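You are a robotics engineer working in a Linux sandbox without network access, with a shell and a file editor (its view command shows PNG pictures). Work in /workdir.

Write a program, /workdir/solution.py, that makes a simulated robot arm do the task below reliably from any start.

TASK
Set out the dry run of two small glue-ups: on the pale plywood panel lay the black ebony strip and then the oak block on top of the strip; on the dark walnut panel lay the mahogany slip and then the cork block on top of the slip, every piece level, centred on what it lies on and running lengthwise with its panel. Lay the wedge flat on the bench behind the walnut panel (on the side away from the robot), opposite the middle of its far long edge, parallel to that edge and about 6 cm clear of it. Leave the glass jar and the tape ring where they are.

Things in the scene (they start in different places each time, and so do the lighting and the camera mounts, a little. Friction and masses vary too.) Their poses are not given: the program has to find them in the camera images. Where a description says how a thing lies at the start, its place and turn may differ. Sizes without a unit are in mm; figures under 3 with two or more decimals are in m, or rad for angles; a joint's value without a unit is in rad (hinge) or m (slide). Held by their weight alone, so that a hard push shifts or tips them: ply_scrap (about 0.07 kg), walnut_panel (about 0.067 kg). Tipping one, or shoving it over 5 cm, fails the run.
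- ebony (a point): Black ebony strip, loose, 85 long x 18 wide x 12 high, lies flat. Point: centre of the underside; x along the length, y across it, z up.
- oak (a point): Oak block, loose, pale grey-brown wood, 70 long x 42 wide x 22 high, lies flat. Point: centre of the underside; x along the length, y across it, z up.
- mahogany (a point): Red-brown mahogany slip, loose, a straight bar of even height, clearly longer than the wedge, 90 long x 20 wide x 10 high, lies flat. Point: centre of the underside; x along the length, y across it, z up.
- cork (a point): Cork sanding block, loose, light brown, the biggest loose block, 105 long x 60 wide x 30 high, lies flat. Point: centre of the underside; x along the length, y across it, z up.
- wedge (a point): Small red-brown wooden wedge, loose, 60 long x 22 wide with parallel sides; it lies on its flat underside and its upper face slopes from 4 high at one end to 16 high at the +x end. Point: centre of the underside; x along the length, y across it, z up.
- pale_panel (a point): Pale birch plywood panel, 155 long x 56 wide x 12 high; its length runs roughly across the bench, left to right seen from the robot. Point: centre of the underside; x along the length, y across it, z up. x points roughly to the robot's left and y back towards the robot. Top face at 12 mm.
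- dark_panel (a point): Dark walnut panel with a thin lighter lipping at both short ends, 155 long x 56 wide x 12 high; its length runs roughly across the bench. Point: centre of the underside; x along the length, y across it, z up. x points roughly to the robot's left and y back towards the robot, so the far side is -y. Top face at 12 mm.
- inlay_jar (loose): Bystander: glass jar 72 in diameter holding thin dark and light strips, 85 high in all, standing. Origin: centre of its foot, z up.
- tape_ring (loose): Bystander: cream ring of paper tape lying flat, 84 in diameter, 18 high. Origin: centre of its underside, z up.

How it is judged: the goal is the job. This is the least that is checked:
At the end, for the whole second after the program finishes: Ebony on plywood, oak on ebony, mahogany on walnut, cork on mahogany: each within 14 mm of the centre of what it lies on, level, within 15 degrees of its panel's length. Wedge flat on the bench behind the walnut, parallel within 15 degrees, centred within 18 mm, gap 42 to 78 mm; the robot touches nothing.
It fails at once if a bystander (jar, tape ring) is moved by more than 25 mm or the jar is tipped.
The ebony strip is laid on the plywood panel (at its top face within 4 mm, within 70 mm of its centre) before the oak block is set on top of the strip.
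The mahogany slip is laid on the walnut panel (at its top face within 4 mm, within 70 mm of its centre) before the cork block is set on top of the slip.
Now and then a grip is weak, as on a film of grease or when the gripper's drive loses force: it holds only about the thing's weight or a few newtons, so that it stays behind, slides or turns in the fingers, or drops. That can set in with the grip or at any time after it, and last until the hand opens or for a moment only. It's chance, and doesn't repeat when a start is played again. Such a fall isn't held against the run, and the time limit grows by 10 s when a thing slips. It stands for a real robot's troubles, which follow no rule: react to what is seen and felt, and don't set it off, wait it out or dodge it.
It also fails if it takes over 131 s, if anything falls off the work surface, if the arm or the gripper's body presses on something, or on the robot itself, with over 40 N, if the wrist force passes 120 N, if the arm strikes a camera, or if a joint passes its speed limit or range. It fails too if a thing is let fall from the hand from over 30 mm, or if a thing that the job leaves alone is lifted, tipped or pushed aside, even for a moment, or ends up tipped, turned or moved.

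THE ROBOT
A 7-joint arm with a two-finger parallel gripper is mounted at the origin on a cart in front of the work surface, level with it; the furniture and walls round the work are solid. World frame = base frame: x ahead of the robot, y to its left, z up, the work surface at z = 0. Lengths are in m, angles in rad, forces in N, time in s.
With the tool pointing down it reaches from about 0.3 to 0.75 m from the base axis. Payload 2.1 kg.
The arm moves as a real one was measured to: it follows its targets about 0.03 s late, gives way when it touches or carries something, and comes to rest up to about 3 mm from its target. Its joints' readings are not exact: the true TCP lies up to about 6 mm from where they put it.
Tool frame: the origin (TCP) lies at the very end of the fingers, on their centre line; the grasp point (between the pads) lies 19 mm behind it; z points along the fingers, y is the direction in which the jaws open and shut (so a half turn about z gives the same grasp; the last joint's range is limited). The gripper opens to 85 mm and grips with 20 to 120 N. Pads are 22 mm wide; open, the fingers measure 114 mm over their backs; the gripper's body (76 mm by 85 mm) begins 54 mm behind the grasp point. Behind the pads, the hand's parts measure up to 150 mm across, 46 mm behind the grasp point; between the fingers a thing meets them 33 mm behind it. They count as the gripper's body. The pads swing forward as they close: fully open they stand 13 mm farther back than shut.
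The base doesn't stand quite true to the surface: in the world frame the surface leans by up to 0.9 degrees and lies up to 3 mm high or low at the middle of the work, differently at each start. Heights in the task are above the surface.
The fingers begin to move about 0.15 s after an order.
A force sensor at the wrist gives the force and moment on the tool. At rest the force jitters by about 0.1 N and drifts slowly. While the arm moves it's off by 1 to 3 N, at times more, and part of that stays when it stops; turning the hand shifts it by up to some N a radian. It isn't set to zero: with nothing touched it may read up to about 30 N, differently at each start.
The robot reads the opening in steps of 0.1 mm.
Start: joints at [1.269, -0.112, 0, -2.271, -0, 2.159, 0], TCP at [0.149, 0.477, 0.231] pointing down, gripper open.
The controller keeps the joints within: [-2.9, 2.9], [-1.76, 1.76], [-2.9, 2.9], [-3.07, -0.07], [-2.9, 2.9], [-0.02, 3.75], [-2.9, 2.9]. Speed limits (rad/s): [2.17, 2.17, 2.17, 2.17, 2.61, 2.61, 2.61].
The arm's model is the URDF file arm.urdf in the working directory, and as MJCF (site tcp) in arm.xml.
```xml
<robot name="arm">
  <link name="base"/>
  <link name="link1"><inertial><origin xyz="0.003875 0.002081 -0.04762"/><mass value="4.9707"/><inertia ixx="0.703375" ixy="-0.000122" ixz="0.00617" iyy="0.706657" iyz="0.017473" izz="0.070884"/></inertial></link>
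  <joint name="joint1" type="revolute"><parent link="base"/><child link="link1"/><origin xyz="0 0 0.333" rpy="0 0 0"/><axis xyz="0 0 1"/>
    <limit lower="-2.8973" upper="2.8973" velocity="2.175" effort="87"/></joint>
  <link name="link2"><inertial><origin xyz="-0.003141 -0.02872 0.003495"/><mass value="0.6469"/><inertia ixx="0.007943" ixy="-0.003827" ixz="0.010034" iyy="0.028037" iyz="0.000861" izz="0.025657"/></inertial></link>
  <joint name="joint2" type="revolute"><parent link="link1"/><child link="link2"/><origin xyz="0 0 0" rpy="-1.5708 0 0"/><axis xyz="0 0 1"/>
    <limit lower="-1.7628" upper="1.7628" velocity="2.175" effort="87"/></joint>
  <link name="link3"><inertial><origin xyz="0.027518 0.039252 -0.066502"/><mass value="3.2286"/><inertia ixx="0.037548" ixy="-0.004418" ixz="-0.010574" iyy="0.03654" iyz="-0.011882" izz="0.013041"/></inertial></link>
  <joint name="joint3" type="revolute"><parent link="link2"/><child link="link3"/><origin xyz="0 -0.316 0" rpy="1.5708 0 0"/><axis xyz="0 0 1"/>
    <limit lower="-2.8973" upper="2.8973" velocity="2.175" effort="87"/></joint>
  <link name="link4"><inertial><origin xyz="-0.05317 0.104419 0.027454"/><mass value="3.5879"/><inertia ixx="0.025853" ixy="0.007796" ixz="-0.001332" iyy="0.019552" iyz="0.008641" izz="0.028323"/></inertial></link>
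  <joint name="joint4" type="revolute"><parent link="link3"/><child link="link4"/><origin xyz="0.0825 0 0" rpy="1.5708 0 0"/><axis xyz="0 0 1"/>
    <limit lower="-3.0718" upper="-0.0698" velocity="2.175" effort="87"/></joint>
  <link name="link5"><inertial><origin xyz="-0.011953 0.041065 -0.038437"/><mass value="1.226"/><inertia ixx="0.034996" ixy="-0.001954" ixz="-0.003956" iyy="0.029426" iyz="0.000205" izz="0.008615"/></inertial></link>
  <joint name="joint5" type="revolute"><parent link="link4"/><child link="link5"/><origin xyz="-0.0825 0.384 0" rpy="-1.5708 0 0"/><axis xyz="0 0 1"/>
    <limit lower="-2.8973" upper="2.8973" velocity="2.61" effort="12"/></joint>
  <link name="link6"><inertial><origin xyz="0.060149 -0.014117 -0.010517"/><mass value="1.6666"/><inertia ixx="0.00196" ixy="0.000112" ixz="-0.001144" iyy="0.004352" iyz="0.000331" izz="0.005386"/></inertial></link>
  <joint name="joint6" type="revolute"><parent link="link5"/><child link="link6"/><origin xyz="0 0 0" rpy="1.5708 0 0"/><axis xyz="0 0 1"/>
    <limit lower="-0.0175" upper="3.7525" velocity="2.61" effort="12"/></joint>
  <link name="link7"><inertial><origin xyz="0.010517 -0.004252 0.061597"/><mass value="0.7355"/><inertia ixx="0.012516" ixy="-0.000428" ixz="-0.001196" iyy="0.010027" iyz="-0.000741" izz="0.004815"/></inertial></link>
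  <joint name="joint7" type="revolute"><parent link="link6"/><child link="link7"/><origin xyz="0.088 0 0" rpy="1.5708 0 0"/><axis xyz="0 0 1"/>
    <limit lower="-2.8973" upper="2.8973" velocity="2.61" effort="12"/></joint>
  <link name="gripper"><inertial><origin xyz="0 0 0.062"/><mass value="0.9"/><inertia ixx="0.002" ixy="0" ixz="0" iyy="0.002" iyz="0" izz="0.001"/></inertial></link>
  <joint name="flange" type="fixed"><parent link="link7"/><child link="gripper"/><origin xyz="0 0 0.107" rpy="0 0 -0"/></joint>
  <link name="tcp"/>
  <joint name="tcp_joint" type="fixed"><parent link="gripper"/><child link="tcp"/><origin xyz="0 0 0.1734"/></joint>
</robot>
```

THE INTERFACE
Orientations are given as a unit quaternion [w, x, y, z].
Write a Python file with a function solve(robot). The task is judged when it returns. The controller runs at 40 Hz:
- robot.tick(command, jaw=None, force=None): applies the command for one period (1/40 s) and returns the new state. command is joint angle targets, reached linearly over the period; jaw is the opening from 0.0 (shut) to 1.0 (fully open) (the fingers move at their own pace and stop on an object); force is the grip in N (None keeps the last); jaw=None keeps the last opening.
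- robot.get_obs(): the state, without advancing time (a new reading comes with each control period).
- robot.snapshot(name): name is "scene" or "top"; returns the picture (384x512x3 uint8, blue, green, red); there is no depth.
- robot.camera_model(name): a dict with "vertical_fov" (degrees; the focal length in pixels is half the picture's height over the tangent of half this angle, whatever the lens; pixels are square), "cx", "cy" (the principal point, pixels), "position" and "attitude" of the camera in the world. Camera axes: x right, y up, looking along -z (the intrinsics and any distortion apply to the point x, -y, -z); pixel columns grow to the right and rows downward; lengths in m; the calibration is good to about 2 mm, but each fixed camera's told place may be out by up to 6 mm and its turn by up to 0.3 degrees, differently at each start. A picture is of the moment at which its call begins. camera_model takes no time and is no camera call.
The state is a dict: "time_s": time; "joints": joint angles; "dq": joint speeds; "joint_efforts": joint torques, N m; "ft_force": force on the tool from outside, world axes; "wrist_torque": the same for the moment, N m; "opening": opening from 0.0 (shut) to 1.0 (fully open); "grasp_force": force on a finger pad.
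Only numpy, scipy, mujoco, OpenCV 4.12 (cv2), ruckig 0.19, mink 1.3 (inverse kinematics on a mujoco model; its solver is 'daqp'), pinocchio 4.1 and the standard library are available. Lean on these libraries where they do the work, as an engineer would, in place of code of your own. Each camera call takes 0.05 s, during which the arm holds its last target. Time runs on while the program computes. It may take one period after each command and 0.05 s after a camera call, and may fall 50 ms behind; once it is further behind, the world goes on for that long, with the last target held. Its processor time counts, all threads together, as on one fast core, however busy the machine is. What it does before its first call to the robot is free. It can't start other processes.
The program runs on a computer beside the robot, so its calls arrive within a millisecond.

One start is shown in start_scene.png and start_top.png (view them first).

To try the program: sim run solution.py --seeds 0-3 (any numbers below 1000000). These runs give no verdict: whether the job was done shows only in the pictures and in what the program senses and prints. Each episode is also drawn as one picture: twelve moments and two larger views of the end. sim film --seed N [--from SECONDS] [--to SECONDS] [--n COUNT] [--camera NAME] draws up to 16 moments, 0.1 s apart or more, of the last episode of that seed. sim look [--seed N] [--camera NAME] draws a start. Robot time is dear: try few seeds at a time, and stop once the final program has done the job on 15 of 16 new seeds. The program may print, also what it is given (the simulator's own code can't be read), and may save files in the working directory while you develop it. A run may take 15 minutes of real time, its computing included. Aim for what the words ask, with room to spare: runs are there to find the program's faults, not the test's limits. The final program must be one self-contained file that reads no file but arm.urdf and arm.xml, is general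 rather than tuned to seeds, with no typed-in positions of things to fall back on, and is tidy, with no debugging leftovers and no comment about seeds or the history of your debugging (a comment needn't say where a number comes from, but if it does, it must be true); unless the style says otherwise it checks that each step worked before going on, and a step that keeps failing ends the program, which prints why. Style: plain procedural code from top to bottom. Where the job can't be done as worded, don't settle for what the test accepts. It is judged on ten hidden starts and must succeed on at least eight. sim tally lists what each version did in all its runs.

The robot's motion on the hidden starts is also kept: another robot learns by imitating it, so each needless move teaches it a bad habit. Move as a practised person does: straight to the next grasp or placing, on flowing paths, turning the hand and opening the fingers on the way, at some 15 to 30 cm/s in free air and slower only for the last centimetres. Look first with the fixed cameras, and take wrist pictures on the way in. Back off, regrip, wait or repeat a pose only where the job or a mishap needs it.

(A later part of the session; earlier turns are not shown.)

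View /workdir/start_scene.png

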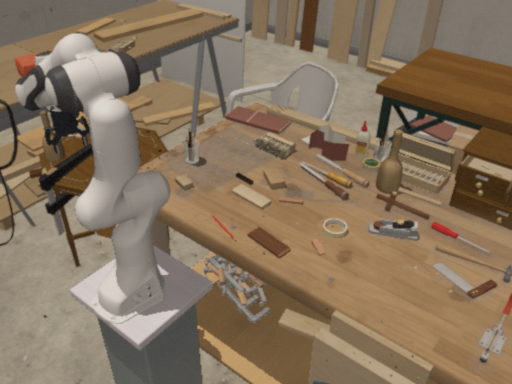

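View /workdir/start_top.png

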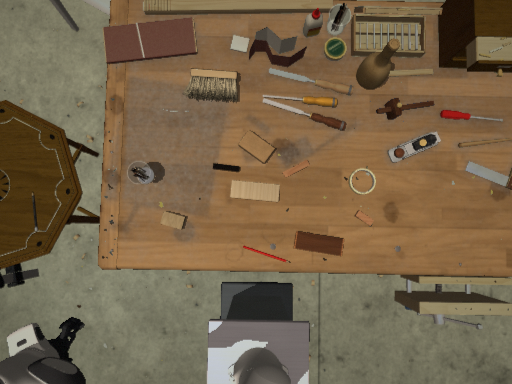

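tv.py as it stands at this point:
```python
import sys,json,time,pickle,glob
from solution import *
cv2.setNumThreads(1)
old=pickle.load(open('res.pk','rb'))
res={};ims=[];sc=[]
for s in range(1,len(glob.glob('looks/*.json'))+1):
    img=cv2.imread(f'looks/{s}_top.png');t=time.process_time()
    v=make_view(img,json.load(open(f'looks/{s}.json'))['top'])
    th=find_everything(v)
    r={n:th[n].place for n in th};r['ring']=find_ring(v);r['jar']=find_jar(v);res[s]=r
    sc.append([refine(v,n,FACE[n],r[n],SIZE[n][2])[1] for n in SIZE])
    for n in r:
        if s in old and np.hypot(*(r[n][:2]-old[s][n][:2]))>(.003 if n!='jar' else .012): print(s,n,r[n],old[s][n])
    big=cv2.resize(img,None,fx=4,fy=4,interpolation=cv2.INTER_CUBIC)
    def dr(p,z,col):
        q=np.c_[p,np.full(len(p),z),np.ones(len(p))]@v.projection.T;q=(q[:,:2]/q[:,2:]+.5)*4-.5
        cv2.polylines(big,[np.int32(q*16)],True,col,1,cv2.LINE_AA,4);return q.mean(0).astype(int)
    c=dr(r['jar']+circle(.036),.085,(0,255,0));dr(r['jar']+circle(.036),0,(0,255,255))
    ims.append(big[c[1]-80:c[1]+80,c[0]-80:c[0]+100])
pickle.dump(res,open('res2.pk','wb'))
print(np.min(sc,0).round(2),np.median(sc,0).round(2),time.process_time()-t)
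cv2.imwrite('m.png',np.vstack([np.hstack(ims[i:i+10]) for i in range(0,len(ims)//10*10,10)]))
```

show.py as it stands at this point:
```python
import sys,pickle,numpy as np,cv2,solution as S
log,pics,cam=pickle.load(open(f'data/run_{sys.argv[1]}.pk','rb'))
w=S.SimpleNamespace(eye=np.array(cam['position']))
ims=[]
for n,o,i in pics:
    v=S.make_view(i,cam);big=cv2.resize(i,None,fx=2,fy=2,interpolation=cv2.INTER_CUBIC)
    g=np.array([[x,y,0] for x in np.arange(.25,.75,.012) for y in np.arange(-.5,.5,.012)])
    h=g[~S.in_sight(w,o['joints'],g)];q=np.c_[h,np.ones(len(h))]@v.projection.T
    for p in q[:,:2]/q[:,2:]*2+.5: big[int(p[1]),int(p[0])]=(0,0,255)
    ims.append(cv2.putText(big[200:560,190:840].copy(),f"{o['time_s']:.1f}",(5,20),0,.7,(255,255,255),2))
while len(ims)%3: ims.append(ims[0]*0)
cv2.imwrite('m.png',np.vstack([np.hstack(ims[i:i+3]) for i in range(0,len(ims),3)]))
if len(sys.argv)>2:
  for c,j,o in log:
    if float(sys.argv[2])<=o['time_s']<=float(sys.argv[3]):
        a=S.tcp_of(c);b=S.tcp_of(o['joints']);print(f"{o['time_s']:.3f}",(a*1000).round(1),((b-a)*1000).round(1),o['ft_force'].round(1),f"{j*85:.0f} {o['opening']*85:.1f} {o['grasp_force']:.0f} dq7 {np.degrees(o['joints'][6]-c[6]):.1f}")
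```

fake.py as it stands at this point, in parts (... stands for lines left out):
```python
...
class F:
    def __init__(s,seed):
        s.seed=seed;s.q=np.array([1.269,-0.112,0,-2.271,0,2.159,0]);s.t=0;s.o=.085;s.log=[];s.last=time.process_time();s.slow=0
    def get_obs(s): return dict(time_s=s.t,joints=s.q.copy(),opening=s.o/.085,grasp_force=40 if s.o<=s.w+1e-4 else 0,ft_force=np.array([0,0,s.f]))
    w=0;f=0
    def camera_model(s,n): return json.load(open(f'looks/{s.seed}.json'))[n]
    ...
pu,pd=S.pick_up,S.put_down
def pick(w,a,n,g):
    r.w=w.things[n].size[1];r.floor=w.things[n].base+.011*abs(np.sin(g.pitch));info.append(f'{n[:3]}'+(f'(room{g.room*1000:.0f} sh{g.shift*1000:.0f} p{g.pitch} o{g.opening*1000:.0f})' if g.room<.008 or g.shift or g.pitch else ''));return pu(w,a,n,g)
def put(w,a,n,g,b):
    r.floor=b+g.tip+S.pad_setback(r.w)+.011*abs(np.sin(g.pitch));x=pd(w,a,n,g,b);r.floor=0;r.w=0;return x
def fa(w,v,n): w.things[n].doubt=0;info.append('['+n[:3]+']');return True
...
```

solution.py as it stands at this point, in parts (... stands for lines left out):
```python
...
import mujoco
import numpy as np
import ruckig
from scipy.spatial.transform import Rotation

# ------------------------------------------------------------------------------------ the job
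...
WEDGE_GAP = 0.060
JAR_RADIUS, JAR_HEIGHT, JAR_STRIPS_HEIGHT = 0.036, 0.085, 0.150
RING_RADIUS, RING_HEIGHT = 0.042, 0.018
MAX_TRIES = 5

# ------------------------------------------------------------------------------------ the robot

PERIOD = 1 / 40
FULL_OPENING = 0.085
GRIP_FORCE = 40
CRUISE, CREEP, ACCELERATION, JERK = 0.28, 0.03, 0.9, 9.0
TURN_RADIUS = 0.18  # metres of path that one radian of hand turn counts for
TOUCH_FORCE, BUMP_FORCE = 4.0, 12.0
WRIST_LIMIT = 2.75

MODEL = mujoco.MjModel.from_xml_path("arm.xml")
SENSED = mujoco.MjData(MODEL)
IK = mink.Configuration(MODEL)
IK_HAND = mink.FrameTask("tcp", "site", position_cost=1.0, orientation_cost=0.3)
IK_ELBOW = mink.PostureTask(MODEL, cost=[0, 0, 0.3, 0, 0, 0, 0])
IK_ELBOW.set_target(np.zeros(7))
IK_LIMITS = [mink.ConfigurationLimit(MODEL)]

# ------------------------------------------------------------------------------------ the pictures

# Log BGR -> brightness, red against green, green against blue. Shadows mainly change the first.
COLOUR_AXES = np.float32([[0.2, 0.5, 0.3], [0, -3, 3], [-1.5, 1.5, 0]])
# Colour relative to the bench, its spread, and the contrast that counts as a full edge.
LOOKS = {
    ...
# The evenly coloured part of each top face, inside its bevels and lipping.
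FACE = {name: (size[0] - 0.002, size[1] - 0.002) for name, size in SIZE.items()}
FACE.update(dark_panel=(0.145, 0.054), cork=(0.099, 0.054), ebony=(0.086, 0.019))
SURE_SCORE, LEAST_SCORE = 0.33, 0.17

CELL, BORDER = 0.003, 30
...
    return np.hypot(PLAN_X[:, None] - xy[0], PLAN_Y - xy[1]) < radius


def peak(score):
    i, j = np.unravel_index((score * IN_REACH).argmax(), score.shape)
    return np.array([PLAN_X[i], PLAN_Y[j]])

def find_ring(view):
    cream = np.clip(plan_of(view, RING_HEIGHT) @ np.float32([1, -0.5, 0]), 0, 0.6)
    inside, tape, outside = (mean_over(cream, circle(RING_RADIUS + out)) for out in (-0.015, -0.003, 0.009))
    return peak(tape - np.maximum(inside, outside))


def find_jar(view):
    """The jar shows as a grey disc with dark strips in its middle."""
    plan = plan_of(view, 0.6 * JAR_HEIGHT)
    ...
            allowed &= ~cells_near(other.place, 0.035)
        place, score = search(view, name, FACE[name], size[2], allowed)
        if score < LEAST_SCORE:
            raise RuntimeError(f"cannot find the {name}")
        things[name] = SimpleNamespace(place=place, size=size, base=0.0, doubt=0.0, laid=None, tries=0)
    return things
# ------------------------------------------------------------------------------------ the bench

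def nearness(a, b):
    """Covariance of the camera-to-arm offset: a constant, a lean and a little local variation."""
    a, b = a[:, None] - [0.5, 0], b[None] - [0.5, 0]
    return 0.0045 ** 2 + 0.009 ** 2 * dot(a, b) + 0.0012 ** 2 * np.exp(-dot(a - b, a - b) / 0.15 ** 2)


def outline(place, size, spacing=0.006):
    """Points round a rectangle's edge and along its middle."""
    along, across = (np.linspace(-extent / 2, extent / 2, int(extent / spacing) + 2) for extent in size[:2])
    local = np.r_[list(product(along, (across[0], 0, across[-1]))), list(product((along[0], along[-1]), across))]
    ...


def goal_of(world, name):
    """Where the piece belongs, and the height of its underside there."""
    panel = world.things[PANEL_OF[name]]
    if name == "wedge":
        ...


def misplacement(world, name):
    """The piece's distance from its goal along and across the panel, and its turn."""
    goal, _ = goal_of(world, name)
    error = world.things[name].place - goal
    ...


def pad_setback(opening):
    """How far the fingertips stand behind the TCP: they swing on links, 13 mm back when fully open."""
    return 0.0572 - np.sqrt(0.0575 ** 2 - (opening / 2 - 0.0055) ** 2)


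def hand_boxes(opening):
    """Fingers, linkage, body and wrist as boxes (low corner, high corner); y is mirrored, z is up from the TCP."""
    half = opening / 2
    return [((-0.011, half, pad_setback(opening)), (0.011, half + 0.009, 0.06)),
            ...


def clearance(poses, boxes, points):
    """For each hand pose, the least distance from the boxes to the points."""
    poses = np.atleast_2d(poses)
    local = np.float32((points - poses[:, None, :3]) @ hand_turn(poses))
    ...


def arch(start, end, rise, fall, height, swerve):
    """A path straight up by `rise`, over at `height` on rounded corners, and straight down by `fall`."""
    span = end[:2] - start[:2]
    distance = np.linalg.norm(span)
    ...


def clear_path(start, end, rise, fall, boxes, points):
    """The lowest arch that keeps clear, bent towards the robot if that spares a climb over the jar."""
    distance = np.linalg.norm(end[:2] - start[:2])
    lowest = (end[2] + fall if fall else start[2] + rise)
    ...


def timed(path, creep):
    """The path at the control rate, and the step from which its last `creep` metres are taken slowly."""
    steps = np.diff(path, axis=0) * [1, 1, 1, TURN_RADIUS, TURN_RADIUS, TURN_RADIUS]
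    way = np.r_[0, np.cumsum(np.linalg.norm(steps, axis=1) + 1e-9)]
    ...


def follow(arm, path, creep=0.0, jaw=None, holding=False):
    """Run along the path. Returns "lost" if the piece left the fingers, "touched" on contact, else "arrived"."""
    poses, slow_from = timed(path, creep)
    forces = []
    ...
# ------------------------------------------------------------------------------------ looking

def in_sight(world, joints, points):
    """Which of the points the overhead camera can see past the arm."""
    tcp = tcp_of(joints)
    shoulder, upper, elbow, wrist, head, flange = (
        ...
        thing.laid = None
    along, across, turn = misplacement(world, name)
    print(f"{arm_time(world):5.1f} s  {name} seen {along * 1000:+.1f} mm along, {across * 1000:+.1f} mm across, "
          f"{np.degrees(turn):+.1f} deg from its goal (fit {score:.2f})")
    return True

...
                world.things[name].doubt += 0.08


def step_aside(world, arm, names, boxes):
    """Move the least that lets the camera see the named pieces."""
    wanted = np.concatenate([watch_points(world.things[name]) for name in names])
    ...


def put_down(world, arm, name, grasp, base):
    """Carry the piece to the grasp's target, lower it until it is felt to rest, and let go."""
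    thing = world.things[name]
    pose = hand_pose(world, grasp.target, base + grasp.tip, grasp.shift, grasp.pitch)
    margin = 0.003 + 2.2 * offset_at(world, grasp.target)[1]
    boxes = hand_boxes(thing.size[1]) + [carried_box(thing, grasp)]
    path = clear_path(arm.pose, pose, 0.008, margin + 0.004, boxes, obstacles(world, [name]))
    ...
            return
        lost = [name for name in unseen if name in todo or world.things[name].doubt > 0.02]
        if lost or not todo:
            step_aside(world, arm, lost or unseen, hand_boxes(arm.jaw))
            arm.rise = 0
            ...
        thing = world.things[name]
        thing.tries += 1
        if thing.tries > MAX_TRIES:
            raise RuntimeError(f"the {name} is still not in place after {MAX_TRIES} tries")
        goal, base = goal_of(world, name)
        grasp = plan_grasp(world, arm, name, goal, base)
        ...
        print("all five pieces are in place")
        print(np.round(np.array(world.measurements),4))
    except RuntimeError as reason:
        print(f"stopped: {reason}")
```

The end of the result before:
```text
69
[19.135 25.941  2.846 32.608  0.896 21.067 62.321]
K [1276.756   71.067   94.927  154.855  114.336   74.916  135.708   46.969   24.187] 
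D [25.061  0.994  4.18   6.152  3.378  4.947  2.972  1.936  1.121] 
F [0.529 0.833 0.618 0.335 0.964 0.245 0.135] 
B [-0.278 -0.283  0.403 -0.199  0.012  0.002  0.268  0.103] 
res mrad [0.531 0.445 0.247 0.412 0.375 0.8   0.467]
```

```bash
cd /workdir; python3 - <<'E'
s=open('solution.py').read()
head=s[:s.index("def find_jar")]
head=head.replace("CRUISE, CREEP, ACCELERATION, JERK = 0.28, 0.03, 0.9, 9.0","CRUISE, CREEP, ACCELERATION, JERK = 0.27, 0.028, 0.8, 8.0")
head=head.replace('''WRIST_LIMIT = 2.75
''','''WRIST_LIMIT = 2.75
# The arm's springs and dampers, fitted to its recorded motion: flange position, flange turn, joints.
STIFFNESS = 1280, 70, (95, 155, 115, 75, 135, 47, 24)
DAMPING = 25, 1, (4.2, 6.2, 3.4, 4.9, 3.0, 1.9, 1.1)
# The arm's bulk as capsules: link, the two ends in its frame, radius.
BULK = (
    ("link2", (0, 0, -0.06), (0, 0, 0.06), 0.07), ("link3", (0, 0, -0.25), (0.06, 0.04, -0.02), 0.07),
    ("link4", (0, 0, -0.06), (0, 0, 0.06), 0.068), ("link4", (0, 0, 0.03), (-0.0825, 0.12, 0), 0.065),
    ("link5", (0, 0, -0.26), (0, 0.06, -0.1), 0.06), ("link5", (0, 0.075, -0.1), (0, 0.075, 0), 0.055),
    ("link6", (0, 0, -0.03), (0.088, 0, 0), 0.055), ("link7", (0, 0, -0.06), (0, 0, 0.13), 0.05),
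    ("link7", (0, 0, 0.08), (0.042, 0.042, 0.08), 0.042), ("gripper", (0, -0.045, 0.09), (0, 0.045, 0.09), 0.036),
    ("gripper", (0, -0.04, 0.15), (0, 0.04, 0.15), 0.022),
)
''').replace("SENSED","DATA")
head=head.replace("from scipy.spatial","from scipy.ndimage import gaussian_filter1d\nfrom scipy.spatial")
head=head.replace('''def peak(score):
    i, j = np.unravel_index((score * IN_REACH).argmax()''','''def peak(score, allowed):
    i, j = np.unravel_index((score * allowed).argmax()''').replace("np.maximum(inside, outside))","np.maximum(inside, outside), IN_REACH)")
open('part1.py','w').write(head)
E
cat > part2.py <<'E'
def find_jar(view, things):
    """The jar is a grey disc with dark strips in its middle and bench before and behind; its rim pins it down."""
    plan = plan_of(view, 0.6 * JAR_HEIGHT)
    grey, around = np.clip(-plan[..., 2], 0.1, 0.4), circle(0.052)
    glass = np.minimum(mean_over(grey, circle(0.018)), mean_over(grey, circle(0.031)))
    near, far = (mean_over(grey, around[side * around[:, 0] > 0.01]) for side in (-1, 1))
    thin_and_dark = cv2.morphologyEx(plan[..., 0], cv2.MORPH_BLACKHAT, np.ones((9, 9)))
    strips = np.minimum(mean_over(cv2.blur(thin_and_dark, (5, 5)), circle(0.008)), 0.2)
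    allowed = IN_REACH & (np.maximum(near, far) < 0.3) & ~cells_near(things["ebony"].place, 0.05)
    rough = peak(np.maximum(glass - 0.3 * (near + far) - 0.1, 0) * strips, allowed)
    thin_and_bright = cv2.morphologyEx(plan_of(view, JAR_HEIGHT)[..., 0], cv2.MORPH_TOPHAT, np.ones((3, 3)))
    return peak(mean_over(np.minimum(thin_and_bright, 0.08), circle(JAR_RADIUS - 0.001, 48)), cells_near(rough, 0.016))


def find_everything(view):
    """The state of each piece and panel.

    base: height of its underside. doubt: how far it may be from `place`, zero once seen there.
    moved_at: when it was last let go. laid: where the hand let go of it, in the arm's frame.
    """
    things = {}
    for name, size in SIZE.items():
        allowed = IN_REACH.copy()
        for other in things.values():
            allowed &= ~cells_near(other.place, 0.035)
        place, score = search(view, name, FACE[name], size[2], allowed)
        if score < LEAST_SCORE:
            raise RuntimeError(f"cannot find the {name}")
        things[name] = SimpleNamespace(place=place, size=size, base=0.0, doubt=0.0, moved_at=0.0, laid=None, tries=0)
    return things


# ------------------------------------------------------------------------------------ the bench

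def nearness(a, b):
    """Covariance of the camera-to-arm offset: a constant, a lean and a little local variation."""
    a, b = a[:, None] - [0.5, 0], b[None] - [0.5, 0]
    return 0.0045 ** 2 + 0.009 ** 2 * dot(a, b) + 0.0012 ** 2 * np.exp(-dot(a - b, a - b) / 0.15 ** 2)


def offset_at(world, xy):
    """Arm frame minus camera frame at the points xy, and the standard error of its z at the first of them.

    Each measurement is (x, y, unit direction, the offset along that direction).
    """
    xy = np.atleast_2d(xy)[:, :2]
    rows = np.reshape(world.measurements, (-1, 6))
    where, direction, value = rows[:, :2], rows[:, 2:5], rows[:, 5]
    inverse = np.linalg.inv(nearness(where, where) * (direction @ direction.T) + 0.0008 ** 2 * np.eye(len(rows)))
    link = nearness(xy, where)
    height_link = link[0] * direction[:, 2]
    error = np.sqrt(nearness(xy[:1], xy[:1]).item() - height_link @ inverse @ height_link)
    return (link * (inverse @ value)) @ direction, error


def to_arm(world, points):
    points = np.atleast_2d(points)
    return points + offset_at(world, points)[0]


def height_margin(world, xy):
    return 0.003 + 2.2 * offset_at(world, xy)[1]


def note_height(world, xy, above_expected):
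    world.measurements.append([*xy[:2], 0, 0, 1, offset_at(world, xy)[0][0, 2] + above_expected])


def outline(place, size, spacing=0.006):
    """Points round a rectangle's edge and along its middle."""
    along, across = (np.linspace(-extent / 2, extent / 2, int(extent / spacing) + 2) for extent in size[:2])
    local = np.r_[list(product(along, (across[0], 0, across[-1]))), list(product((along[0], along[-1]), across))]
    return place[:2] + local @ turn_matrix(place[2]).T


def distance_to(thing, xy):
    """Distance of points from a thing's footprint, negative inside."""
    over = np.abs((xy - thing.place[:2]) @ turn_matrix(thing.place[2])) - np.divide(thing.size[:2], 2)
    return np.linalg.norm(np.maximum(over, 0), axis=-1) + np.minimum(over.max(axis=-1), 0)


def at_height(xy, z):
    return np.c_[xy, np.full(len(xy), z)]


def top_of(thing):
    return thing.base + thing.size[2]


def lying_on(world, name):
    """The pieces that came down on this one, wholly or in part."""
    thing = world.things[name]
    return [other for other, piece in world.things.items() if piece.moved_at > thing.moved_at and other in LIES_ON
            and other != world.held and distance_to(thing, outline(piece.place, piece.size, 0.012)).min() < -0.002]


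def rest_height(world, name):
    """The height of whatever was under the piece's centre when it came down."""
    piece = world.things[name]
    return max((top_of(thing) for thing in world.things.values()
                if thing.moved_at < piece.moved_at and distance_to(thing, piece.place[:2]) < 0), default=0.0)


def obstacles(world, leave_out=(), above=0.0):
    """Points on the upper edges of everything that stands higher than `above`, in the arm's frame."""
    points = [at_height(outline(thing.place, thing.size), top_of(thing))
              for name, thing in world.things.items() if name not in leave_out and top_of(thing) > above + 0.001]
    points += [at_height(world.jar + circle(JAR_RADIUS + 0.006, 32), share * JAR_HEIGHT) for share in (0.3, 0.7, 1.05)]
    points += [at_height(world.jar + circle(0.02), z) for z in np.linspace(JAR_HEIGHT, JAR_STRIPS_HEIGHT, 3)]
    points.append(at_height(world.ring + circle(RING_RADIUS + 0.002, 40), RING_HEIGHT + 0.002))
    return to_arm(world, np.concatenate(points))


def goal_of(world, name):
    """Where the piece belongs, and the height of its underside there."""
    panel = world.things[PANEL_OF[name]]
    if name == "wedge":
        behind = turn_matrix(panel.place[2])[:, 1]
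        behind *= np.sign(behind[0]) * (panel.size[1] / 2 + WEDGE_GAP + SIZE[name][1] / 2)
        return panel.place + [*behind, 0], 0.0
    support = world.things[LIES_ON[name]]
    return np.r_[support.place[:2], panel.place[2]], top_of(support)


def misplacement(world, name):
    """The piece's distance from its goal along and across the panel, and its turn."""
    goal, _ = goal_of(world, name)
    error = world.things[name].place - goal
    return np.r_[error[:2] @ turn_matrix(goal[2]), half_turn_wrap(error[2])]


def in_place(world, name):
    thing = world.things[name]
    along, across, turn = np.abs(misplacement(world, name))
    if name in BLOCKS and not (across < 0.0065 and in_place(world, LIES_ON[name])):
        return False
    return (thing.size == SIZE[name] and abs(thing.base - goal_of(world, name)[1]) < 0.001
            and np.hypot(along, across) < (0.012 if name == "wedge" else 0.009) and turn < np.radians(8))


def free_spot(world, name):
    """The nearest clear patch of bench, within easy reach, on which to set a piece aside."""
    points = obstacles(world, [name])[:, :2]
    spots = np.array(list(product(np.arange(0.40, 0.63, 0.02), np.arange(-0.3, 0.31, 0.02))))
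    room = np.linalg.norm(spots[:, None] - points, axis=2).min(axis=1)
    merit = np.minimum(room, 0.1) - 0.1 * np.linalg.norm(spots - world.things[name].place[:2], axis=1)
    return np.r_[spots[merit.argmax()], np.pi / 2]


# ------------------------------------------------------------------------------------ the arm

def hand_turn(pose):
    return Rotation.from_euler("ZYX", pose[..., 3:]).as_matrix()


def raised(pose, height):
    return pose + np.multiply.outer(height, np.eye(6)[2])


def joints_for(pose, guess, rounds=2):
    rotation = mink.SO3.from_matrix(hand_turn(pose) @ np.diag([1.0, -1, -1]))
    IK_HAND.set_target(mink.SE3.from_rotation_and_translation(rotation, pose[:3]))
    IK.update(guess)
    for _ in range(rounds):
        IK.integrate_inplace(mink.solve_ik(IK, [IK_HAND, IK_ELBOW], 1.0, "daqp", 1e-6, limits=IK_LIMITS), 1.0)
    return IK.q


def wrist_angle(xy, yaw):
    return np.arctan2(xy[1], xy[0]) - yaw


def joints_far_away(pose):
    guess = np.array([np.arctan2(pose[1], pose[0]), 0.3, 0, -2.3, 0, 2.6, wrist_angle(pose, pose[3])])
    return joints_for(pose, np.clip(guess, *MODEL.jnt_range.T), rounds=3)


def tcp_of(joints):
    DATA.qpos = joints
    mujoco.mj_kinematics(MODEL, DATA)
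    return DATA.site("tcp").xpos.copy()


def lead(before, joints, after):
    """How far the targets must lead for the springy arm to pass through these three joint positions in turn."""
    speed = (after - before) / (2 * PERIOD)
    DATA.qpos = joints
    mujoco.mj_forward(MODEL, DATA)
    torque, slide, spin = np.zeros(7), np.zeros((3, 7)), np.zeros((3, 7))
    mujoco.mj_mulM(MODEL, DATA, torque, (after - 2 * joints + before) / PERIOD ** 2)
    mujoco.mj_jacBody(MODEL, DATA, slide, spin, MODEL.body("gripper").id)
    stiffness, damping = (a * slide.T @ slide + b * spin.T @ spin + np.diag(c) for a, b, c in (STIFFNESS, DAMPING))
    return np.linalg.solve(stiffness, torque + damping @ speed)


def pad_setback(opening):
    """How far the fingertips stand behind the TCP: they swing on links, 13 mm back when fully open."""
    return 0.0572 - np.sqrt(0.0575 ** 2 - (opening / 2 - 0.0055) ** 2)


def hand_boxes(opening, closing_to=None):
    """Fingers, linkage, body and wrist as boxes (low corner, high corner); y is mirrored, z is up from the TCP."""
    half, inner = opening / 2, (closing_to or opening) / 2
    return [((-0.011, inner, pad_setback(2 * inner)), (0.011, half + 0.009, 0.06)),
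            ((-0.014, half, pad_setback(opening) + 0.015), (0.014, half + 0.0145, 0.06)),
            ((-0.02, -0.075, 0.048), (0.02, half + 0.033, 0.11)),
            ((-0.02, -0.075, 0.065), (0.02, 0.07, 0.11)),
            ((-0.043, -0.043, 0.073), (0.043, 0.043, 0.2)),
            ((-0.06, -0.06, 0.16), (0.06, 0.06, 0.4))]


def clearance(poses, boxes, points):
    """For each hand pose, the least distance from the boxes to the points."""
    poses = np.atleast_2d(poses)
    local = np.float32((points - poses[:, None, :3]) @ hand_turn(poses))
    local[..., 1] = np.abs(local[..., 1])
    least = np.full(len(poses), np.inf)
    for low, high in np.float32(boxes):
        x, y, z = (np.maximum(low[i] - local[..., i], local[..., i] - high[i]) for i in range(3))
        outside = np.sqrt(np.maximum(x, 0) ** 2 + np.maximum(y, 0) ** 2 + np.maximum(z, 0) ** 2)
        least = np.minimum(least, (outside + np.minimum(np.maximum(np.maximum(x, y), z), 0)).min(axis=1))
    return least


def arch(start, end, rise, fall, height, swerve):
    """A path straight up by `rise`, over at `height` on rounded corners, and straight down by `fall`."""
    corner = min(0.5, 0.07 / max(np.linalg.norm(end[:2] - start[:2]), 1e-6))
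    first, last = start[2] + rise, end[2] + fall
    leave, arrive = max(height, first), max(height, last)
    bend = np.linspace(0, 1, 12)
    share = np.r_[0, corner * bend ** 2, np.linspace(corner, 1 - corner, 14)[1:-1], 1 - corner * (1 - bend) ** 2, 1]
    path = start + np.outer(share, end - start)
    path[1:-1, 2] = leave + (arrive - leave) * share[1:-1]
    path[1:13, 2] -= min(leave - first, 0.06) * (1 - bend) ** 2
    path[-13:-1, 2] -= min(arrive - last, 0.06) * bend ** 2
    outward = (start[:2] + end[:2]) / np.linalg.norm(start[:2] + end[:2])
    path[:, :2] -= swerve * np.outer(4 * share * (1 - share), outward)
    return path


def clear_path(start, end, rise, fall, boxes, points):
    """The lowest arch that keeps clear, bent towards the robot if that spares a climb over the jar."""
    lowest = max(start[2] + rise if rise else 0, end[2] + fall if fall else 0)
    lowest += min(0.02, 0.004 + 0.12 * np.linalg.norm(end[:2] - start[:2]))
    best, best_room = None, -np.inf
    for extra, swerve in ((0, 0), (0.012, 0), (0.025, 0), (0.045, 0), (0.02, 0.04), (0.045, 0.07), (0.08, 0), (0.14, 0)):
        path = arch(start, end, rise, fall, lowest + extra, swerve)
        tested = path[3:-3:2]
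        from_ends = np.minimum(*(np.linalg.norm(tested[:, :2] - pose[:2], axis=1) for pose in (start, end)))
        room = (clearance(tested, boxes, points) - np.minimum(0.016, 0.003 + 0.4 * from_ends)).min()
        if room >= 0:
            return path
        if room > best_room + 0.002:
            best, best_room = path, room
    return best


def timed(path, creep):
    """The path at the control rate, and the step from which its last `creep` metres are taken slowly."""
    steps = np.diff(path, axis=0) * [1, 1, 1, TURN_RADIUS, TURN_RADIUS, TURN_RADIUS]
    way = np.r_[0, np.cumsum(np.linalg.norm(steps, axis=1) + 1e-9)]
    plan, profile = ruckig.InputParameter(1), ruckig.Trajectory(1)
    plan.current_position, plan.target_position = [0], [max(way[-1] - creep, 0.002)]
    plan.target_velocity = [CREEP if creep else 0]
    plan.max_velocity, plan.max_acceleration, plan.max_jerk = [CRUISE], [ACCELERATION], [JERK]
    ruckig.Ruckig(1).calculate(plan, profile)
    times = np.arange(-2 * PERIOD, profile.duration + creep / CREEP + 3 * PERIOD, PERIOD)
    gone = [profile.at_time(np.clip(t, 0, profile.duration))[0][0] + bool(creep) * CREEP * max(t - profile.duration, 0)
            for t in times]
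    poses = np.column_stack([np.interp(gone, way, axis) for axis in path.T])
    return gaussian_filter1d(poses, 1.8, axis=0, mode="nearest"), int(profile.duration / PERIOD) + 2


def tick(arm, pose, following=None):
    """One control period towards the pose. Given the following pose too, the targets lead so the arm does not ring."""
    trim = np.r_[arm.trim, 0, 0, 0, 0]
    command = joints = joints_for(pose + trim, arm.joints)
    if following is not None:
        command = joints + lead(joints_for(arm.pose + trim, joints), joints, joints_for(following + trim, joints))
    arm.obs = arm.robot.tick(command, jaw=arm.jaw / FULL_OPENING, force=GRIP_FORCE)
    arm.pose, arm.joints, arm.tcp = pose, joints, tcp_of(arm.obs["joints"])


def opening_of(arm):
    return arm.obs["opening"] * FULL_OPENING


def follow(arm, path, creep=0.0, jaw=None, holding=False):
    """Run along the path. Returns "lost" if the piece left the fingers, "touched" on contact, else "arrived"."""
    poses, slow_from = timed(path, creep)
    forces = []
    for step, (pose, following) in enumerate(zip(poses, poses[1:])):
        if jaw is not None and step > 8 and pose[2] > path[1, 2] - 0.002 or jaw is not None and step > slow_from / 3:
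            arm.jaw = jaw
        tick(arm, pose, following)
        forces.append(arm.obs["ft_force"][2])
        if holding and opening_of(arm) < 0.005:
            brake(arm, poses[step:])
            return "lost"
        off_end = np.linalg.norm(pose[:2] - poses[-1, :2])
        if off_end < 0.003:
            arm.trim = np.clip(arm.trim + 0.1 * (pose[:2] - arm.tcp[:2]), -0.004, 0.004)
        if off_end < 0.015 and following[2] < pose[2] and step > 8:
            if forces[-1] - np.median(forces[-10:-2]) > (TOUCH_FORCE if step > slow_from else BUMP_FORCE):
                return "touched"
    return "arrived"


def brake(arm, poses):
    """Come to rest along the remaining poses, keeping the height."""
    steps = np.cumsum(np.linspace(1, 0, 12)[1:])
    slowed = np.column_stack([np.interp(steps, np.arange(len(poses)), axis) for axis in poses.T])
    slowed[:, 2] = np.maximum(slowed[:, 2], arm.pose[2] - 0.005)
    for pose, following in zip(slowed, slowed[1:]):
        tick(arm, pose, following)


def ease_to(arm, z, steps):
    start = arm.pose
    for share in np.linspace(0, 1, steps + 1)[1:]:
        tick(arm, raised(start, (z - start[2]) * share))


def wait_for_grip(arm):
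    for step in range(60):
        before = opening_of(arm)
        tick(arm, arm.pose)
        if abs(opening_of(arm) - before) < 0.0002 and (arm.obs["grasp_force"] > GRIP_FORCE / 2 or step > 16):
            return


def wait_for_opening(arm):
    for _ in range(40):
        if opening_of(arm) > arm.jaw - 0.005:
            return
        tick(arm, arm.pose)
    raise RuntimeError("the fingers do not open")


# ------------------------------------------------------------------------------------ looking

def in_sight(world, joints, points):
    """Which of the points the overhead camera can see past the arm."""
    tcp_of(joints)
    centres = np.concatenate([DATA.body(link).xpos + np.linspace(a, b, 5) @ DATA.body(link).xmat.reshape(3, 3).T
                              for link, a, b, _ in BULK]) - world.eye
    radii = np.repeat([capsule[3] for capsule in BULK], 5)
    rays = points - world.eye
    rays /= np.linalg.norm(rays, axis=1, keepdims=True)
    return (dot(centres, centres) - (rays @ centres.T) ** 2 > radii ** 2).all(axis=1)


def watch_points(thing):
    """The points that must be in sight to check on a thing."""
    return at_height(outline(thing.place, np.add(thing.size, 2 * thing.doubt), 0.03), thing.base)


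def best_fit(world, view, name):
    """A thing's place, size and score: near where it should be or, failing that, further off or on its side."""
    thing = world.things[name]
    length, width, height = SIZE[name]
    fits = [(*refine(view, name, FACE[name], thing.place, thing.base + height), SIZE[name])]
    if name in LIES_ON and (fits[0][1] < SURE_SCORE or thing.doubt > LAID_DOUBT):
        allowed = IN_REACH & cells_near(thing.place, thing.doubt + 0.04)
        if name in LOOKS_LIKE:
            allowed &= ~cells_near(world.things[LOOKS_LIKE[name]].place, 0.02)
        fits.append((*search(view, name, FACE[name], thing.base + height, allowed), SIZE[name]))
        if fits[1][1] < SURE_SCORE:
            side = np.add(FACE[name], (0, height - width))
            place, score = search(view, name, side, thing.base + width, allowed)
            fits.append((place, 0.8 * score, (length, height, width)))
    return max(fits, key=lambda fit: fit[1])


def find_again(world, view, name):
    """Update a thing from a picture, and learn the camera's offset from where the hand laid it."""
    thing = world.things[name]
    place, score, size = best_fit(world, view, name)
    if score < LEAST_SCORE:
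        print(f"the {name} is not where it was expected")
        thing.doubt += 0.08
        return
    seen_at = thing.base + size[2]
    thing.place, thing.size, thing.doubt = place, size, 0.0
    if name not in LIES_ON:
        return
    thing.base = rest_height(world, name)
    thing.place[:2] += (world.eye[:2] - place[:2]) * (top_of(thing) - seen_at) / (world.eye[2] - seen_at)
    if thing.laid is not None:
        across = turn_matrix(thing.laid[2])[:, 1]
        offset = thing.laid[:2] - thing.place[:2]
        surprise = np.linalg.norm(offset - offset_at(world, thing.place)[0][0, :2])
        if surprise < 0.018 and abs(half_turn_wrap(thing.laid[2] - thing.place[2])) < 0.07:
            world.measurements.append([*thing.place[:2], *across, 0, offset @ across])
        thing.laid = None
    along, across, turn = misplacement(world, name)
    print(f"{name} seen {along * 1000:+.1f} mm along, {across * 1000:+.1f} mm across and "
          f"{np.degrees(turn):+.1f} deg from its goal (fit {score:.2f})")


def unchecked(world):
    """The things that may have moved since they were seen and that nothing lies on, last moved first."""
    names = [name for name, thing in world.things.items() if thing.doubt and name != world.held
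             and set(lying_on(world, name)) <= ({STRIP_ON[name]} if name in STRIP_ON else set())]
    return sorted(names, key=lambda name: (name in LIES_ON, -world.things[name].moved_at))


def look(world, arm):
    """Check on the things that may have moved, as far as the arm does not hide them."""
    due = [name for name in unchecked(world) if in_sight(world, arm.joints, watch_points(world.things[name])).all()]
    if due:
        view = make_view(arm.robot.snapshot("top"), arm.robot.camera_model("top"))
        for name in due:
            find_again(world, view, name)


def step_aside_and_look(world, arm, names):
    """Move the least that lets the camera see the named things, and check on them."""
    wanted = np.concatenate([watch_points(world.things[name]) for name in names])
    boxes, points = hand_boxes(arm.jaw), obstacles(world)
    bearing, reach = np.arctan2(arm.pose[1], arm.pose[0]), np.linalg.norm(arm.pose[:2])
    spots = [np.r_[turn_matrix(bearing + swing)[:, 0] * radius, max(arm.pose[2], 0.1), arm.pose[3] + swing, 0, 0]
             for swing in 0.14 * np.arange(-16, 17) for radius in (0.34, np.clip(reach, 0.42, 0.6))
             if abs(bearing + swing) < 1.35]
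    best, most = None, -1
    for spot in sorted(spots, key=lambda spot: np.linalg.norm(spot[:2] - arm.pose[:2])):
        share = in_sight(world, joints_far_away(spot), wanted).mean()
        if share > most and clearance(spot, boxes, points)[0] > 0.03:
            best, most = spot, share
        if most == 1:
            break
    follow(arm, clear_path(arm.pose, best, arm.rise, 0, boxes, points))
    arm.rise = 0.0
    view = make_view(arm.robot.snapshot("top"), arm.robot.camera_model("top"))
    for name in unchecked(world):
        if name in names or in_sight(world, arm.joints, watch_points(world.things[name])).all():
            find_again(world, view, name)
    for name in names:
        if world.things[name].doubt > 0.25:
            raise RuntimeError(f"cannot find the {name} any more")


# ------------------------------------------------------------------------------------ picking and placing

def hand_pose(world, place, z, grasp):
    """The hand holding a piece that lies at the place, with the fingers' lowest edge at z."""
    xy = place[:2] + turn_matrix(place[2])[:, 0] * grasp.shift
    return np.r_[to_arm(world, [*xy, z + 0.011 * abs(np.sin(grasp.pitch))])[0], place[2], grasp.pitch, 0]


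def least_turning(yaw, source, target):
    """The two places with their turns changed by half turns, so that the wrist turns least and stays in range."""
    first, swing = yaw + half_turn_wrap(source[2] - yaw), half_turn_wrap(target[2] - source[2])
    ways = [(start, start + turn) for start in (first, first - np.pi, first + np.pi)
            for turn in (swing, swing - np.copysign(np.pi, swing))
            if max(abs(wrist_angle(source, start)), abs(wrist_angle(target, start + turn))) < WRIST_LIMIT]
    start, end = min(ways, key=lambda way: abs(way[0] - yaw) + 1.5 * abs(way[1] - way[0]))
    return np.r_[source[:2], start], np.r_[target[:2], end]


def plan_grasp(world, arm, name, goal, goal_base):
    """Choose the grasp: central, upright and deep unless something is in the way.

    shift: along the piece. pitch: lean along it. tip: height of the fingertips above its underside.
    """
    thing = world.things[name]
    length, width, height = thing.size
    source, target = least_turning(arm.pose[3], thing.place, goal)
    round_source, round_target = obstacles(world, [name], thing.base), obstacles(world, [name], goal_base)
    tips = (0.0025,) if SIZE[name][2] < 0.02 else (max(0.007, height - 0.03), height - 0.007)
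    options = [SimpleNamespace(source=source, target=target, shift=share * length, pitch=pitch, tip=tip,
                               opening=min(SIZE[name][1] + spare, FULL_OPENING), release=width + 0.013,
                               effort=abs(share) + abs(pitch) + 20 * (0.026 - spare) + 40 * (tip - tips[0]))
               for share, pitch, spare, tip in product((0, -0.13, 0.13, -0.26, 0.26), (0, -0.25, 0.25, -0.5, 0.5),
                                                       (0.026, 0.016), tips)]
    for grasp in sorted(options, key=lambda option: option.effort):
        pick = raised(hand_pose(world, source, thing.base + grasp.tip, grasp), (0, 0.02, 0.05))
        put = raised(hand_pose(world, target, goal_base + grasp.tip, grasp), (0, 0.02, 0.05))
        grasp.room = min(clearance(pick, hand_boxes(grasp.opening, width), round_source).min(),
                         clearance(put, hand_boxes(grasp.release), round_target).min())
        if grasp.room >= 0.008:
            break
    tried = [grasp for grasp in options if hasattr(grasp, "room")]
    return max(tried, key=lambda grasp: min(grasp.room, 0.008) - 0.005 * grasp.effort)


def pick_up(world, arm, name, grasp):
    """Go to the piece and close on it. Returns whether it is held as planned.

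    For a thin piece the fingertips feel for the surface first, then close just above it.
    """
    thing = world.things[name]
    feel = SIZE[name][2] < 0.02
    margin, setback = height_margin(world, thing.place), pad_setback(grasp.opening)
    pose = hand_pose(world, grasp.source, thing.base + (-setback if feel else grasp.tip), grasp)
    fall = thing.size[2] + 0.004 + margin / 2 - (0 if feel else grasp.tip)
    path = clear_path(arm.pose, pose, arm.rise, fall, hand_boxes(grasp.opening), obstacles(world))
    if feel:
        result = follow(arm, np.r_[path, [raised(pose, -margin - 0.013)]], 2 * margin + 0.013, jaw=grasp.opening)
    else:
        result = follow(arm, path, jaw=grasp.opening)
    arm.rise = thing.size[2] + 0.005
    early = arm.tcp[2] - pose[2]
    if result == "touched" and early > margin + 0.002 or result == "arrived" and feel:
        print(f"the fingers did not find the surface by the {name}")
        return False
    arm.jaw = 0.0
    if feel:
        if abs(early) < margin + 0.002:
            note_height(world, thing.place, early)
        ease_to(arm, arm.tcp[2] + setback + grasp.tip, 4)
    tick(arm, arm.pose)
    look(world, arm)
    wait_for_grip(arm)
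    print(f"{arm.obs['time_s']:5.1f} s  {name}: {result}, width {opening_of(arm)*1000:.1f} force {arm.obs['grasp_force']:.0f} err {np.round((arm.tcp-pose[:3])*1000,1)} room {grasp.room*1000:.0f} {grasp.shift:.3f} {grasp.pitch}")  # DEV
    length, width, height = SIZE[name]
    gripped = opening_of(arm) + PAD_GIVE
    if abs(gripped - width) < 0.003:
        thing.size = SIZE[name]
    elif abs(gripped - height) < 0.003:
        thing.size = (length, height, width)
    else:
        print(f"the grip on the {name} is {gripped * 1000:.0f} mm wide")
        let_go(world, arm, grasp.opening)
        return False
    if not feel:
        grasp.tip += arm.tcp[2] - pose[2]
    return True


def let_go(world, arm, opening):
    """Open the fingers, using the moment of rest for a picture."""
    arm.jaw = opening
    tick(arm, arm.pose)
    look(world, arm)
    wait_for_opening(arm)


def put_down(world, arm, name, grasp, base, roll=0.0):
    """Carry the piece to the grasp's target, lower it until it is felt to rest, and let go.

    Returns whether it was still in the fingers then.
    """
    thing = world.things[name]
    length, width, height = thing.size
    pose = hand_pose(world, grasp.target, base + grasp.tip, grasp)
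    margin = height_margin(world, grasp.target)
    if roll:
        pose, margin = raised(pose, (width / 2 + 0.008) * abs(np.sin(roll))), margin + 0.008
        pose[5] = roll
    piece = (-length / 2 - grasp.shift, -width / 2, -grasp.tip), (length / 2 - grasp.shift, width / 2, height)
    path = clear_path(arm.pose, pose, 0.008, margin + 0.004, hand_boxes(width) + [piece], obstacles(world, [name]))
    result = follow(arm, np.r_[path, [raised(pose, -margin - 0.003)]], 2 * margin + 0.004, holding=True)
    thing.moved_at = arm.obs["time_s"]
    if result == "lost":
        return False
    print(f"{arm.obs['time_s']:5.1f} s  {name} put: {result}, width {opening_of(arm)*1000:.1f} force {arm.obs['grasp_force']:.0f} err {np.round((arm.tcp-pose[:3])*1000,1)}")  # DEV
    early = arm.tcp[2] - pose[2]
    thing.place, thing.base, thing.doubt = grasp.target, base, LAID_DOUBT
    if result == "touched" and abs(early) < margin and not roll:
        thing.laid = np.r_[arm.tcp[:2] - turn_matrix(pose[3])[:, 0] * grasp.shift, pose[3]]
    if LIES_ON[name] in STRIP_ON:
        world.things[LIES_ON[name]].doubt = LAID_DOUBT
    arm.jaw = grasp.release
    ease_to(arm, arm.tcp[2] + 0.0003, 2)
    let_go(world, arm, grasp.release)
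    arm.rise = height - grasp.tip + 0.005
    if roll:
        follow(arm, np.array([arm.pose, arm.pose + np.r_[0.035 * hand_turn(arm.pose)[:, 2], 0, 0, 0]]))
        thing.size, thing.doubt, arm.rise = SIZE[name], 0.03, 0.01
    return True


def note_drop(world, arm, name):
    """The piece lies somewhere under the last stretch of the way, and may have knocked its neighbours."""
    print(f"the {name} slipped out of the fingers")
    thing = world.things[name]
    thing.place = np.r_[arm.tcp[:2], arm.pose[3]]
    for other in world.things.values():
        if distance_to(other, thing.place[:2]) < 0.09:
            other.doubt = max(other.doubt, LAID_DOUBT)
    thing.base, thing.doubt, arm.rise = 0.0, 0.06, 0.02


def move_piece(world, arm, name, aside):
    """Take the piece to its goal or set it aside. One that lies on its side is tipped flat on a free patch."""
    thing = world.things[name]
    thing.tries += 1
    if thing.tries > MAX_TRIES:
        raise RuntimeError(f"the {name} is still not in place after {MAX_TRIES} tries")
    aside = aside or thing.size != SIZE[name]
    goal, base = (free_spot(world, name), 0.0) if aside else goal_of(world, name)
    grasp = plan_grasp(world, arm, name, goal, base)
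    if not pick_up(world, arm, name, grasp):
        thing.doubt = 0.02
        return
    if not aside and name in BLOCKS and not in_place(world, LIES_ON[name]):
        let_go(world, arm, grasp.opening)
        thing.doubt = LAID_DOUBT
        return
    on_side = thing.size != SIZE[name]
    goal, base = (free_spot(world, name), 0.0) if aside or on_side else goal_of(world, name)
    grasp.target = np.r_[goal[:2], grasp.target[2] + half_turn_wrap(goal[2] - grasp.target[2])]
    world.held = name
    roll = np.copysign(TIPPING_ROLL, -np.sin(grasp.target[2])) if on_side else 0.0
    if not put_down(world, arm, name, grasp, base, roll):
        note_drop(world, arm, name)
    world.held = None


# ------------------------------------------------------------------------------------ the task

def plan_order(world, arm, names):
    """The order with the least travel in which each goal is ready, and each strip seen, when its turn comes."""
    goals = {name: goal_of(world, LIES_ON[name] if name in BLOCKS else name)[0] for name in names}
    first = {name: {LIES_ON[name], *lying_on(world, name)} for name in names}
    for name in set(names) - set(BLOCKS):
        spot = outline(goals[name], SIZE[name])
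        first[name] |= {other for other in names if other != name and LIES_ON[other] != name
                        and distance_to(world.things[other], spot).min() < 0.03}
    panels = {strip: watch_points(world.things[panel]) for panel, strip in STRIP_ON.items()}
    shows = {}
    for name in names:
        for stop, place in zip(("pick", "put"), least_turning(arm.pose[3], world.things[name].place, goals[name])):
            joints = joints_far_away(np.r_[place[:2], 0.02, place[2], 0, 0])
            shows[name, stop] = {strip for strip, points in panels.items() if in_sight(world, joints, points).all()}

    def cost(order):
        total, here = 0, arm.pose[:2]
        unseen = {strip for strip in panels if world.things[strip].doubt}
        for i, name in enumerate(order):
            unseen -= shows[name, "pick"]
            total += np.linalg.norm(world.things[name].place[:2] - here)
            total += 10 * len(first[name] & set(order[i:])) + 0.5 * (LIES_ON[name] in unseen)
            total += 0.15 * (name in BLOCKS and i == 1 and not world.measurements)
            unseen = (unseen - shows[name, "put"]) | {name}
            here = goals[name][:2]
        return total

    name = min(permutations(names), key=cost)[0]
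    return name, shows[name, "pick"]


def set_out(world, arm):
    """Move one piece after the other until all have been seen in place."""
    for _ in range(40):
        todo = [name for name in LIES_ON if not in_place(world, name)]
        unseen = unchecked(world)
        astray = [name for name in unseen if name in todo or world.things[name].doubt > LAID_DOUBT]
        if not todo and not unseen:
            return
        if astray or not todo:
            step_aside_and_look(world, arm, astray or unseen)
            continue
        name, shown = plan_order(world, arm, todo)
        while lying_on(world, name):
            name = lying_on(world, name)[0]
        support = LIES_ON[name]
        if name in BLOCKS and support in unseen and support not in shown:
            step_aside_and_look(world, arm, [support])
            continue
        move_piece(world, arm, name, aside=name in BLOCKS and support in todo)
    raise RuntimeError("the job makes no headway")


def solve(robot):
    obs = robot.get_obs()
    joints = np.array(obs["joints"])
    tcp = tcp_of(joints)
    yaw = np.arctan2(DATA.site("tcp").xmat[3], DATA.site("tcp").xmat[0])
    # trim: added to x and y against friction. rise: how far the hand must go straight up before it may travel.
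    arm = SimpleNamespace(robot=robot, obs=obs, joints=joints, tcp=tcp, pose=np.r_[tcp, yaw, 0, 0],
                          trim=np.zeros(2), jaw=FULL_OPENING, rise=0.0)
    camera = robot.camera_model("top")
    view = make_view(robot.snapshot("top"), camera)
    try:
        things = find_everything(view)
        world = SimpleNamespace(things=things, jar=find_jar(view, things), ring=find_ring(view),
                                eye=np.array(camera["position"]), measurements=[], held=None)
        set_out(world, arm)
        print("done: all five pieces were seen in place")
    except RuntimeError as reason:
        print(f"stopped: {reason}")
E
python3 - <<'E'
s=open('part1.py').read()
s=s.replace('''WEDGE_GAP''','''STRIP_ON = {"pale_panel": "ebony", "dark_panel": "mahogany"}
BLOCKS = ("oak", "cork")
WEDGE_GAP''',1).replace("MAX_TRIES = 5\n","MAX_TRIES = 6\nLAID_DOUBT = 0.006  # how far a piece that was laid down properly is expected to be off\nTIPPING_ROLL = np.radians(42)  # past the angle at which any piece topples off its side\n")
s=s.replace("GRIP_FORCE = 40\n","GRIP_FORCE = 40\nPAD_GIVE = 0.0014  # the opening reads this much less than the width gripped\n")
s=s.replace("SURE_SCORE,",'LOOKS_LIKE = {"wedge": "mahogany", "mahogany": "wedge"}\nSURE_SCORE,',1)
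open('solution.py','w').write(s+open('part2.py').read())
f=open('fake.py').read()
f=f.replace("step_aside","step_aside_and_look").replace("def put(w,a,n,g,b)","def put(w,a,n,g,b,ro)").replace("opening=s.o/.085","opening=(s.o-.0014)/.085")
open('fake.py','w').write(f)
E
sed -i "s/find_jar(v)/find_jar(v,th)/" tv.py; python3 tv.py; cp m.png m2.png; python3 show.py 61111; python3 fake.py 1 60
```

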